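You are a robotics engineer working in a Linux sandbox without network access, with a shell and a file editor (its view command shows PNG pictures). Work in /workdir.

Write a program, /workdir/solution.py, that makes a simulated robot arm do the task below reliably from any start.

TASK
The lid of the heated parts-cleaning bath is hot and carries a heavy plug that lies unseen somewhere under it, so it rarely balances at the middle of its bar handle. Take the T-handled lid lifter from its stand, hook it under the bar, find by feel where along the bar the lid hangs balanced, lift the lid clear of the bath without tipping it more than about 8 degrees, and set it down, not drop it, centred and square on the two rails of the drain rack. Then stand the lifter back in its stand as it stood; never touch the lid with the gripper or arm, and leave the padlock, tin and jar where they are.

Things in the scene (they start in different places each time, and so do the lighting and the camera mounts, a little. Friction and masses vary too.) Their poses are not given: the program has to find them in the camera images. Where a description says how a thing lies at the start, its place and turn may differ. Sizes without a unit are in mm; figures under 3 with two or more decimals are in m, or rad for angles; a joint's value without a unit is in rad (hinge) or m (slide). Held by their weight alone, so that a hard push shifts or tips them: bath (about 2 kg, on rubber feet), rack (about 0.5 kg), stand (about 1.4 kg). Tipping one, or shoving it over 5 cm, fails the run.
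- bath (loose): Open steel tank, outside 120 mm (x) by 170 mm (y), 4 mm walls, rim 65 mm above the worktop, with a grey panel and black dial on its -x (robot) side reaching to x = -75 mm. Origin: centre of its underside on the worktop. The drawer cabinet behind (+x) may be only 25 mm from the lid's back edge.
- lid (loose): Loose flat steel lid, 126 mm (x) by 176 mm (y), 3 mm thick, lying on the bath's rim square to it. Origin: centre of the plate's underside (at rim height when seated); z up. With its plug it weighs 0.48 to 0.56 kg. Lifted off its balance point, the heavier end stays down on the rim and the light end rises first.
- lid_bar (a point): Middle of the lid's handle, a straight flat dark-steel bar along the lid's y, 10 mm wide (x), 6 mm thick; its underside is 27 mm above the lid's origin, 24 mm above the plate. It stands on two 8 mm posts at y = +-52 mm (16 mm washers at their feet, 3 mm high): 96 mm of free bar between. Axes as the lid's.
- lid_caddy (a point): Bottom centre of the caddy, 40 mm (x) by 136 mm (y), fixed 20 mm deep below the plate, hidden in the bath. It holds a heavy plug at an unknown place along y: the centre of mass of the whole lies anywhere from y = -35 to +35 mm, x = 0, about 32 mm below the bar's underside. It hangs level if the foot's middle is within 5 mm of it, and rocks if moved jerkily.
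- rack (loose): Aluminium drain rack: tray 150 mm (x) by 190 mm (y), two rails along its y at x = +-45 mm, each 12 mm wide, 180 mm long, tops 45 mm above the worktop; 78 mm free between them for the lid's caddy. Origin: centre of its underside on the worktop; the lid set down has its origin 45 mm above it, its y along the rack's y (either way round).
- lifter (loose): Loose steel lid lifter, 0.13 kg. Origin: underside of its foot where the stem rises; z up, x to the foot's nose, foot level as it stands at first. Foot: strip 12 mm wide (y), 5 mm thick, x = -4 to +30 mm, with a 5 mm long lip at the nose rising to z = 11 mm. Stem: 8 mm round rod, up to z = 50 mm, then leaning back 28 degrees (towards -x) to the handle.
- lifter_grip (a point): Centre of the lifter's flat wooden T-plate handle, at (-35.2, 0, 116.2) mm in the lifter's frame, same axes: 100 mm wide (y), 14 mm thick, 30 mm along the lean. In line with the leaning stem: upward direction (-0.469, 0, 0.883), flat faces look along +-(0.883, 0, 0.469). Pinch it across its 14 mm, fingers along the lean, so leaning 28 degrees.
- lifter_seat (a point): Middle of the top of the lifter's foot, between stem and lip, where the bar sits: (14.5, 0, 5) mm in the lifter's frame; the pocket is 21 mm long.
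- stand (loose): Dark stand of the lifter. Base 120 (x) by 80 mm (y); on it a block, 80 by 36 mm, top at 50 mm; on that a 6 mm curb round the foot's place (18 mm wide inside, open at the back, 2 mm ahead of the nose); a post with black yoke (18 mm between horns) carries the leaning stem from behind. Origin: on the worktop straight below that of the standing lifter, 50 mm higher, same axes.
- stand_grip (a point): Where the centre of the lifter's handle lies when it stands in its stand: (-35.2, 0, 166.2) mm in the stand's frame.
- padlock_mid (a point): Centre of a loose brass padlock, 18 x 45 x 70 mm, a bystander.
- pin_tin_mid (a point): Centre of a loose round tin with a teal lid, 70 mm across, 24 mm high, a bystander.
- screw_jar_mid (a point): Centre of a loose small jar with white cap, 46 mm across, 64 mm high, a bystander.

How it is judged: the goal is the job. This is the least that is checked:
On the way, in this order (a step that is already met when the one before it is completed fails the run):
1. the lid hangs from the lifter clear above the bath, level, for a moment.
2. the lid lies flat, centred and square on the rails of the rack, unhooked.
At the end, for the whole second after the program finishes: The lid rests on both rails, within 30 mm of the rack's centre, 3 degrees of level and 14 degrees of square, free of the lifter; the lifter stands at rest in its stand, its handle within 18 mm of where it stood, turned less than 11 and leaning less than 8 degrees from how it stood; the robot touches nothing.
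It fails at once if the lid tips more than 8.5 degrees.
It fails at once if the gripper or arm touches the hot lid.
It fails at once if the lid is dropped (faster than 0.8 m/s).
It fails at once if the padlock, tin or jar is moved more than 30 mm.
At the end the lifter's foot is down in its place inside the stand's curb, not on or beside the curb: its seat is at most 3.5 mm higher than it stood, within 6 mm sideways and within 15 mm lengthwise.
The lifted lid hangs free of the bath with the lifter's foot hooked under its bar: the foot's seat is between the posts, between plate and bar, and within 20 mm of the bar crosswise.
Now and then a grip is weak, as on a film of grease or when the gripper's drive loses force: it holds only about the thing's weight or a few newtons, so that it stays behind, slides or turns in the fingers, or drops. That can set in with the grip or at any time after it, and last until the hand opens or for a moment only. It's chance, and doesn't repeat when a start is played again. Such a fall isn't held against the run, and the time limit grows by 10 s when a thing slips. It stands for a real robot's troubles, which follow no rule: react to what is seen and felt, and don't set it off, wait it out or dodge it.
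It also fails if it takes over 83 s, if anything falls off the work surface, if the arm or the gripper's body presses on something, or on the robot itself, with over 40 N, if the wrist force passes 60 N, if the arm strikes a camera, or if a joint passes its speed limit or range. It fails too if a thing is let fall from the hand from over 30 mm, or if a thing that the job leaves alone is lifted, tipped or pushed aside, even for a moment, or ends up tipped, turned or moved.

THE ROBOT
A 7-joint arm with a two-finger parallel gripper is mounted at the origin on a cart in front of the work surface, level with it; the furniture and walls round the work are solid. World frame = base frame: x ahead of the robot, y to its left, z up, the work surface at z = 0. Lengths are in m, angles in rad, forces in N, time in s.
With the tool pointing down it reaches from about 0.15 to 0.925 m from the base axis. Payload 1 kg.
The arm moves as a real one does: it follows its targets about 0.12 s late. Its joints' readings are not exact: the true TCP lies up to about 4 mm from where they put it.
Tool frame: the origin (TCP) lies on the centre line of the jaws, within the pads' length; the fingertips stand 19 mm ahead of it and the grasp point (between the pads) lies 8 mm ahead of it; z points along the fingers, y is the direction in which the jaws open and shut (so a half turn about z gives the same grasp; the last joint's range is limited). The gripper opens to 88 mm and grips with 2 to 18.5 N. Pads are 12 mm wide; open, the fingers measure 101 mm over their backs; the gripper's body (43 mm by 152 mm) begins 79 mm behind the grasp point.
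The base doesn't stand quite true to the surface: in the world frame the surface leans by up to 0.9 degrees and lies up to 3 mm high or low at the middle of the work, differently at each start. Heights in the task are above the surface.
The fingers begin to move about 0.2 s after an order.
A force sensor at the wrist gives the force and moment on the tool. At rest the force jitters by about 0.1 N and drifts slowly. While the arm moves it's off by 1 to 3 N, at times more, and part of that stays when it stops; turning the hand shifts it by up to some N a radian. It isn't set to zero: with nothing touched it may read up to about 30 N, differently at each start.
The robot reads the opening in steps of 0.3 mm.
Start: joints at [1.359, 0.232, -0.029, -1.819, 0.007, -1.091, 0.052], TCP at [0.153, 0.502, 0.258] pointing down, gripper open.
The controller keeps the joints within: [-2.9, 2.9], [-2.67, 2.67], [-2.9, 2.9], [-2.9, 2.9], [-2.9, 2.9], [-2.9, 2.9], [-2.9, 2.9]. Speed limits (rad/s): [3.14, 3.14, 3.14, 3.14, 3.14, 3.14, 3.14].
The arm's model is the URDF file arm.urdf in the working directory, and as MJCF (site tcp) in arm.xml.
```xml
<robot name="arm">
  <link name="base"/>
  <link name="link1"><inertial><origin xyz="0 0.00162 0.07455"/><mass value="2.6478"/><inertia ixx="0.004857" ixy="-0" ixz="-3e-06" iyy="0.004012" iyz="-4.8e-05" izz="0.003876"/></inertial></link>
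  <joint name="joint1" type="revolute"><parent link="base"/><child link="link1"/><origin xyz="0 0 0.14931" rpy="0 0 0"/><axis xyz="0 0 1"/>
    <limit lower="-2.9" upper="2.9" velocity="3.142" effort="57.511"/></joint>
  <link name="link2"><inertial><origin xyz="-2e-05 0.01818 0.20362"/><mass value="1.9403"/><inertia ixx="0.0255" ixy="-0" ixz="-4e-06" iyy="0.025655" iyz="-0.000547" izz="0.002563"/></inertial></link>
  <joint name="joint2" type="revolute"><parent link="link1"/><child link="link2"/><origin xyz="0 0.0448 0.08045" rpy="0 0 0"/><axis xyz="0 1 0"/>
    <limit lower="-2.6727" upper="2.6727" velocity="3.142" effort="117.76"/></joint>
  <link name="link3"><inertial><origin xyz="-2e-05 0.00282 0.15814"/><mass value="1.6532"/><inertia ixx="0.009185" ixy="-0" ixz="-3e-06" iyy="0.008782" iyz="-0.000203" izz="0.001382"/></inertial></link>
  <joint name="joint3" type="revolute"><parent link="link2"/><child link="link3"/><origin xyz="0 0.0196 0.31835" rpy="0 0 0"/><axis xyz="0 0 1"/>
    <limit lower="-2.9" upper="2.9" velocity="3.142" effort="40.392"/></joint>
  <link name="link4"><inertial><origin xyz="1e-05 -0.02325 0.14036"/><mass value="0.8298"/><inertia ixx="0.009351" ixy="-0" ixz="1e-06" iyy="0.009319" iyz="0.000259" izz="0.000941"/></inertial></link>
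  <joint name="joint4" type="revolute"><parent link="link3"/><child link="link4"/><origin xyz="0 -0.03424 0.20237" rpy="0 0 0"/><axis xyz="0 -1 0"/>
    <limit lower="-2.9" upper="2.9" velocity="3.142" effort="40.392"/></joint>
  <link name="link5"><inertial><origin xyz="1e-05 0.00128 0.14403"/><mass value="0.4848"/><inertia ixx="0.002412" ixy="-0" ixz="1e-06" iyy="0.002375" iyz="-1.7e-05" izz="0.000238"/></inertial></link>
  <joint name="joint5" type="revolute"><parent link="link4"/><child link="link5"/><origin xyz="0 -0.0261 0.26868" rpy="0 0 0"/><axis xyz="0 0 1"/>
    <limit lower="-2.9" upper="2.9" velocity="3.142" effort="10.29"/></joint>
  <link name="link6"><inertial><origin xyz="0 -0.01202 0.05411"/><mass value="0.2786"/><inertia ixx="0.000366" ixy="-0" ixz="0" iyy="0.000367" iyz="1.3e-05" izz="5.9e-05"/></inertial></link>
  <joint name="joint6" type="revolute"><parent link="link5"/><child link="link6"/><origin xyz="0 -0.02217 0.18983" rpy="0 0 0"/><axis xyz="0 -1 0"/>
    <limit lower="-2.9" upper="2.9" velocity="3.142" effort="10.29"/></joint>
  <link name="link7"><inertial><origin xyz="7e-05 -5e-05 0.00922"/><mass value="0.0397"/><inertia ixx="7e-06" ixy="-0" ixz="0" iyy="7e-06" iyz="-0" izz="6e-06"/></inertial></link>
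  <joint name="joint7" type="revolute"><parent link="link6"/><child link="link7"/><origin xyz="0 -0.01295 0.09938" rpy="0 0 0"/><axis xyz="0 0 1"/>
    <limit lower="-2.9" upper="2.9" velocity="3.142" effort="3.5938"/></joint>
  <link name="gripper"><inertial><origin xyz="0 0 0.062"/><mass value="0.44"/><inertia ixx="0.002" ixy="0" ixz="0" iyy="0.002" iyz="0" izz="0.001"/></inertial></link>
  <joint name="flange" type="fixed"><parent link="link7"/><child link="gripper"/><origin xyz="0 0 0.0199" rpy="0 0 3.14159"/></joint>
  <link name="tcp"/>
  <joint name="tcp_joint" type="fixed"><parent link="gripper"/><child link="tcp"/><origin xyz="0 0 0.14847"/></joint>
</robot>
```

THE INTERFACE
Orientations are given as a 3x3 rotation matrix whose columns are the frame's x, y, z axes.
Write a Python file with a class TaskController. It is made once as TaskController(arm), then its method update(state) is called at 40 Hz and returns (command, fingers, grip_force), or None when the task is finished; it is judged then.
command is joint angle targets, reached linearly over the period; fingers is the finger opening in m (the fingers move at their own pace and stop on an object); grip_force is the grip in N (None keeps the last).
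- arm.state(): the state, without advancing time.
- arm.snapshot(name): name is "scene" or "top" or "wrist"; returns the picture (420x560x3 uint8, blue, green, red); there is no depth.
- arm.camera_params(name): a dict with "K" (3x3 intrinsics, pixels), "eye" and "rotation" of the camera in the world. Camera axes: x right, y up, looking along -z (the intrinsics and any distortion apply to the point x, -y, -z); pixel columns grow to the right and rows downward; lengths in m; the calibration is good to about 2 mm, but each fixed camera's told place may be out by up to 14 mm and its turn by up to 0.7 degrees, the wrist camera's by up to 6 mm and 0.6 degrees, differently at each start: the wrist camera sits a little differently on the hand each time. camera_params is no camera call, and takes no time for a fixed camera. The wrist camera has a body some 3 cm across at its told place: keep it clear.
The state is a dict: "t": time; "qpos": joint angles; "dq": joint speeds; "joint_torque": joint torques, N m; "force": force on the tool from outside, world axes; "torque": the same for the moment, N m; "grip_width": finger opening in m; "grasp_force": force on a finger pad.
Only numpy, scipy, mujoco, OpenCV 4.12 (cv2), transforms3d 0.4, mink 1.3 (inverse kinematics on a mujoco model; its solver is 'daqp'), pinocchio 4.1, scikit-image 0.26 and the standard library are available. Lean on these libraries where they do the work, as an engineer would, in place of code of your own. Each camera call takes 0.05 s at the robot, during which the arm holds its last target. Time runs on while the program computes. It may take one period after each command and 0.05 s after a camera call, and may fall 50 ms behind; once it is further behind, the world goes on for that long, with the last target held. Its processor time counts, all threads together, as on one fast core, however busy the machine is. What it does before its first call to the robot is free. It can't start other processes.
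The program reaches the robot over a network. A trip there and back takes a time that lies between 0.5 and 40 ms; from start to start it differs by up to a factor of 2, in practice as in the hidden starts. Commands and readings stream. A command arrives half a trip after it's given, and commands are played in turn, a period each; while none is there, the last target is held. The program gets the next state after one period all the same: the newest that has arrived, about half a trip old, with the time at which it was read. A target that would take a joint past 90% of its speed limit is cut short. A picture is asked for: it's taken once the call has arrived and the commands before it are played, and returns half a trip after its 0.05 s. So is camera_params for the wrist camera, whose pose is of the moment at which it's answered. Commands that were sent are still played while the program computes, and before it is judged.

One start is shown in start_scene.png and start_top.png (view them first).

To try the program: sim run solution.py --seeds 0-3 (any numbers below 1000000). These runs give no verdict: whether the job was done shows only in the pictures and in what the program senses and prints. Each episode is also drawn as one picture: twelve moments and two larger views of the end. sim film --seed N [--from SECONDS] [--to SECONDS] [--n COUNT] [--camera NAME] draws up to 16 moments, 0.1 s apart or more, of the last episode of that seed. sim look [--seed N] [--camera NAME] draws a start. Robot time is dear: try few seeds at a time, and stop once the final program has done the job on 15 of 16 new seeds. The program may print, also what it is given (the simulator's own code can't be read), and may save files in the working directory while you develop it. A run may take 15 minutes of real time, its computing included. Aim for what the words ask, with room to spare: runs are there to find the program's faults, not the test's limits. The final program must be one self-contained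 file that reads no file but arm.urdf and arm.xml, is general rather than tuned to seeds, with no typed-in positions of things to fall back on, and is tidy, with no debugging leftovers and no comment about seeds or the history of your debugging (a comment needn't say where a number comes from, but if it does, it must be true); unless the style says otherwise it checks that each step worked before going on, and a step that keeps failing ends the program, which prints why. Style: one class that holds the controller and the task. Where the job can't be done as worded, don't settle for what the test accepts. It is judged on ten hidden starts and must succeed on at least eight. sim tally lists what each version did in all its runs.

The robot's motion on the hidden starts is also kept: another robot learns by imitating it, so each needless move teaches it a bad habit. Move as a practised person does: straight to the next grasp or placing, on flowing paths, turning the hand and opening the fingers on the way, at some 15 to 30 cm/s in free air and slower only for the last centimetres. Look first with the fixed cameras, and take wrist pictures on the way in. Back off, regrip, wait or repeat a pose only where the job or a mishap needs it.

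View /workdir/start_scene.png

View /workdir/start_top.png

```bash
cd /workdir; ls -la; cat arm.xml; sim --help; nproc; python -V
```

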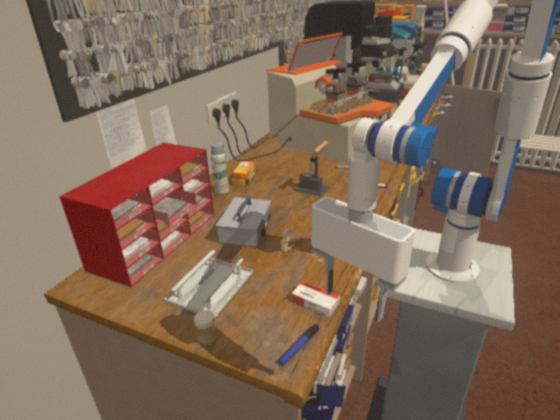

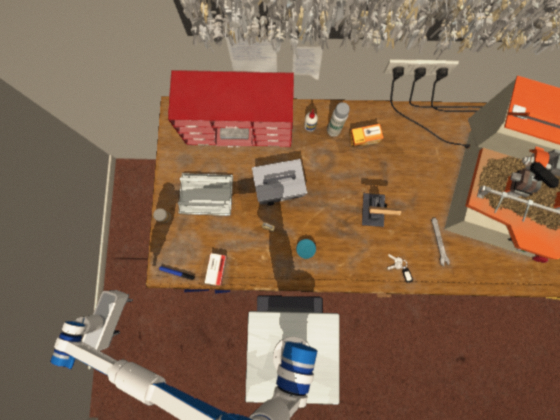

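```text
total 724
drwxr-xr-x  3 agent agent   4096 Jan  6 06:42 .
drwxr-xr-x 23 root  root    4096 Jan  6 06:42 ..
-rw-r--r--  1 agent agent   3444 Jan  1  1970 arm.urdf
-rw-r--r--  1 agent agent   2384 Jan  1  1970 arm.xml
drwxr-xr-x  2 agent agent   4096 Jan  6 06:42 pics
-rw-r--r--  1 agent agent 369957 Jan  1  1970 start_scene.png
-rw-r--r--  1 agent agent 346122 Jan  1  1970 start_top.png
<mujoco model="arm">
  <compiler angle="radian" eulerseq="XYZ"/>
  <worldbody>
    <body name="link1" pos="0 0 0.14931" euler="0 0 0">
      <joint name="joint1" axis="0 0 1" range="-2.9 2.9" armature="1.02"/>
      <inertial pos="0 0.00162 0.07455" mass="2.6478" fullinertia="0.004857 0.004012 0.003876 -0 -3e-06 -4.8e-05"/>
      <body name="link2" pos="0 0.0448 0.08045" euler="0 0 0">
        <joint name="joint2" axis="0 1 0" range="-2.6727 2.6727" armature="2.56"/>
        <inertial pos="-2e-05 0.01818 0.20362" mass="1.9403" fullinertia="0.0255 0.025655 0.002563 -0 -4e-06 -0.000547"/>
        <body name="link3" pos="0 0.0196 0.31835" euler="0 0 0">
          <joint name="joint3" axis="0 0 1" range="-2.9 2.9" armature="0.622"/>
          <inertial pos="-2e-05 0.00282 0.15814" mass="1.6532" fullinertia="0.009185 0.008782 0.001382 -0 -3e-06 -0.000203"/>
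          <body name="link4" pos="0 -0.03424 0.20237" euler="0 0 0">
            <joint name="joint4" axis="0 -1 0" range="-2.9 2.9" armature="0.621"/>
            <inertial pos="1e-05 -0.02325 0.14036" mass="0.8298" fullinertia="0.009351 0.009319 0.000941 -0 1e-06 0.000259"/>
            <body name="link5" pos="0 -0.0261 0.26868" euler="0 0 0">
              <joint name="joint5" axis="0 0 1" range="-2.9 2.9" armature="0.0447"/>
              <inertial pos="1e-05 0.00128 0.14403" mass="0.4848" fullinertia="0.002412 0.002375 0.000238 -0 1e-06 -1.7e-05"/>
              <body name="link6" pos="0 -0.02217 0.18983" euler="0 0 0">
                <joint name="joint6" axis="0 -1 0" range="-2.9 2.9" armature="0.0347"/>
                <inertial pos="0 -0.01202 0.05411" mass="0.2786" fullinertia="0.000366 0.000367 5.9e-05 -0 0 1.3e-05"/>
                <body name="link7" pos="0 -0.01295 0.09938" euler="0 0 0">
                  <joint name="joint7" axis="0 0 1" range="-2.9 2.9" armature="0.00593"/>
                  <inertial pos="7e-05 -5e-05 0.00922" mass="0.0397" fullinertia="7e-06 7e-06 6e-06 -0 0 -0"/>
                  <body name="gripper" pos="0 0 0.0199" euler="0 0 3.14159">
                    <inertial pos="0 0 0.062" mass="0.44" diaginertia="0.002 0.002 0.001"/>
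                    <site name="tcp" pos="0 0 0.14847"/>
                  </body>
                </body>
              </body>
            </body>
          </body>
        </body>
      </body>
    </body>
  </worldbody>
</mujoco>usage: sim [-h] {run,look,film,tally} ...

positional arguments:
  {run,look,film,tally}

options:
  -h, --help            show this help message and exit
4
Python 3.13.15
```

```bash
cd /workdir; for c in run look film tally; do sim $c --help; done; ls pics; python -c "import matplotlib; print(matplotlib.__version__)"; pip list 2>/dev/null; sim look --seed 1; sim look --seed 1 --camera wrist
```

```text
usage: sim run [-h] [--seeds SEEDS] [--film] program

positional arguments:
  program

options:
  -h, --help     show this help message and exit
  --seeds SEEDS
  --film
usage: sim look [-h] [--seed SEED] [--camera CAMERA]

options:
  -h, --help       show this help message and exit
  --seed SEED
  --camera CAMERA
usage: sim film [-h] [--seed SEED] [--from START] [--to STOP] [--n N]
                [--camera CAMERA]

options:
  -h, --help       show this help message and exit
  --seed SEED
  --from START
  --to STOP
  --n N
  --camera CAMERA
usage: sim tally [-h] [program]

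positional arguments:
  program

options:
  -h, --help  show this help message and exit
picture: /workdir/pics/look_1.png
picture: /workdir/pics/look_2.png
Traceback (most recent call last):
  File "<string>", line 1, in <module>
    import matplotlib; print(matplotlib.__version__)
    ^^^^^^^^^^^^^^^^^
ModuleNotFoundError: No module named 'matplotlib'
```

View /workdir/pics/look_1.png

View /workdir/pics/look_2.png

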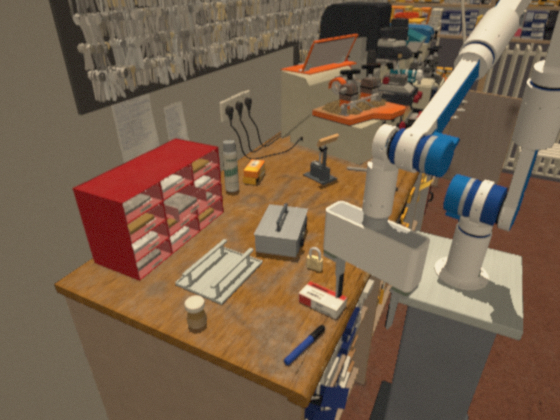

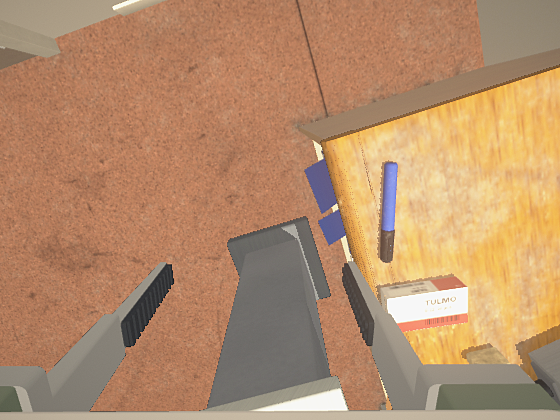

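```bash
cd /workdir; mkdir -p data; cat > cap.py <<'E'
import numpy as np, pickle, time, os, glob
class TaskController:
    def __init__(s, arm):
        s.arm=arm
    def update(s, st):
        d={'st':st}
        for n in ['scene','top','wrist']:
            d[n]=s.arm.snapshot(n); d[n+'_p']=s.arm.camera_params(n)
        print(os.getcwd(), st, {n:d[n+'_p'] for n in ['scene','top','wrist']})
        pickle.dump(d,open('data/cap_%d.pkl'%(time.time()*1000),'wb'))
        return None
E
time sim run cap.py --seeds 0-1; ls data
```

```text
seed 0: ran (1.49 s)
  peaks (forces smoothed over 0.04 s; joint_speed as a share of its limit): {'wrist_N': 0.01, 'joint_speed': 0.0}
  printed:
    /workdir {'t': 0.0, 'qpos': array([ 1.35848901,  0.23150574, -0.02860579, -1.81943797,  0.00758579,
           -1.09070764,  0.05212184]), 'dq': array([-9.33682077e-04, -9.14177046e-04, -1.34371919e-03, -2.10219868e-04,
            6.67445342e-04,  1.28577181e-03,  6.13240116e-05]), 'joint_torque': array([ -0.05308598, -13.33230726,  -0.36908547,   6.60549612,
            -0.21928687,   0.02189754,   0.04189289]), 'force': array([  8.27074805,  16.21622125, -27.18257275]), 'torque': array([ 0.39772329, -0.50970256, -0.18626936]), 'grasp_force': 0.0, 'grip_width': 0.08819999999999999} {'scene': {'K': array([[402.25286425,   0.        , 281.60025119],
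           [  0.        , 402.25286425, 204.93591644],
           [  0.        ,   0.        ,   1.        ]]), 'eye': array([0.03497525, 0.95618118, 0.71782363]), 'rotation': array([[-0.91171311,  0.19016753, -0.36416413],
           [-0.41015298, -0.47210168,  0.78031694],
           [-0.02353156,  0.86078819,  0.50841907]])}, 'top': {'K': array([[388.82049849,   0.        , 281.57163351],
           [  0.        , 388.82049849, 211.69275547],
           [  0.        ,   0.        ,   1.        ]]), 'eye': array([0.31294016, 0.05673044, 1.4249723 ]), 'rotation': array([[-0.00306556,  0.9888009 , -0.14920918],
           [-0.99997201, -0.00404962, -0.00629178],
           [-0.00682556,  0.14918571,  0.98878564]])}, 'wrist': {'K': array([[310.36305048,   0.        , 281.6024507 ],
           [  0.        , 310.36305048, 206.67069397],
           [  0.        ,   0.        ,   1.        ]]), 'eye': array([0.18394749, 0.57411326, 0.38531845]), 'rotation': array([[ 0.95676207,  0.2783941 ,  0.08427966],
           [-0.29086955,  0.91682234,  0.27355384],
           [-0.00111371, -0.28624032,  0.95815721]])}}
seed 1: ran (1.48 s)
  peaks (forces smoothed over 0.04 s; joint_speed as a share of its limit): {'wrist_N': 0.01, 'joint_speed': 0.0}
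  printed:
    /workdir {'t': 0.0, 'qpos': array([ 1.35851403,  0.23151819, -0.02861651, -1.81944985,  0.00759971,
           -1.0910318 ,  0.05209409]), 'dq': array([-0.00107365, -0.00020109,  0.00164441,  0.00088269,  0.00106021,
            0.00144634,  0.00061797]), 'joint_torque': array([ -0.17710931, -13.07675756,  -0.39450548,   6.70607343,
            -0.18866597,   0.05456858,   0.04120775]), 'force': array([  2.50322861, -15.23135289,  -7.00324113]), 'torque': array([-0.16888786,  0.03903152, -0.17252699]), 'grasp_force': 0.0, 'grip_width': 0.08819999999999999} {'scene': {'K': array([[402.25286425,   0.        , 281.60025119],
           [  0.        , 402.25286425, 204.93591644],
           [  0.        ,   0.        ,   1.        ]]), 'eye': array([0.0631717 , 0.98344193, 0.70696686]), 'rotation': array([[-0.89219673,  0.23310004, -0.38684541],
           [-0.45161988, -0.45106165,  0.76979404],
           [ 0.00494789,  0.86151481,  0.50770834]])}, 'top': {'K': array([[388.82049849,   0.        , 281.57163351],
           [  0.        , 388.82049849, 211.69275547],
           [  0.        ,   0.        ,   1.        ]]), 'eye': array([0.31999233, 0.06211605, 1.4134615 ]), 'rotation': array([[-1.88853748e-02,  9.93358969e-01, -1.13495822e-01],
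           [-9.99821653e-01, -1.87558636e-02,  2.20890302e-03],
           [ 6.55214672e-05,  1.13517296e-01,  9.93536018e-01]])}, 'wrist': {'K': array([[310.36305048,   0.        , 281.6024507 ],
           [  0.        , 310.36305048, 206.67069397],
           [  0.        ,   0.        ,   1.        ]]), 'eye': array([0.1839202 , 0.57406959, 0.38529244]), 'rotation': array([[ 0.95676634,  0.27835229,  0.08436927],
           [-0.29085554,  0.91672706,  0.27388784],
           [-0.00110628, -0.28658593,  0.9580539 ]])}}
2 run
cap_1799217806272.pkl
cap_1799217807212.pkl

real	0m3.494s
user	0m0.026s
sys	0m0.000s
```

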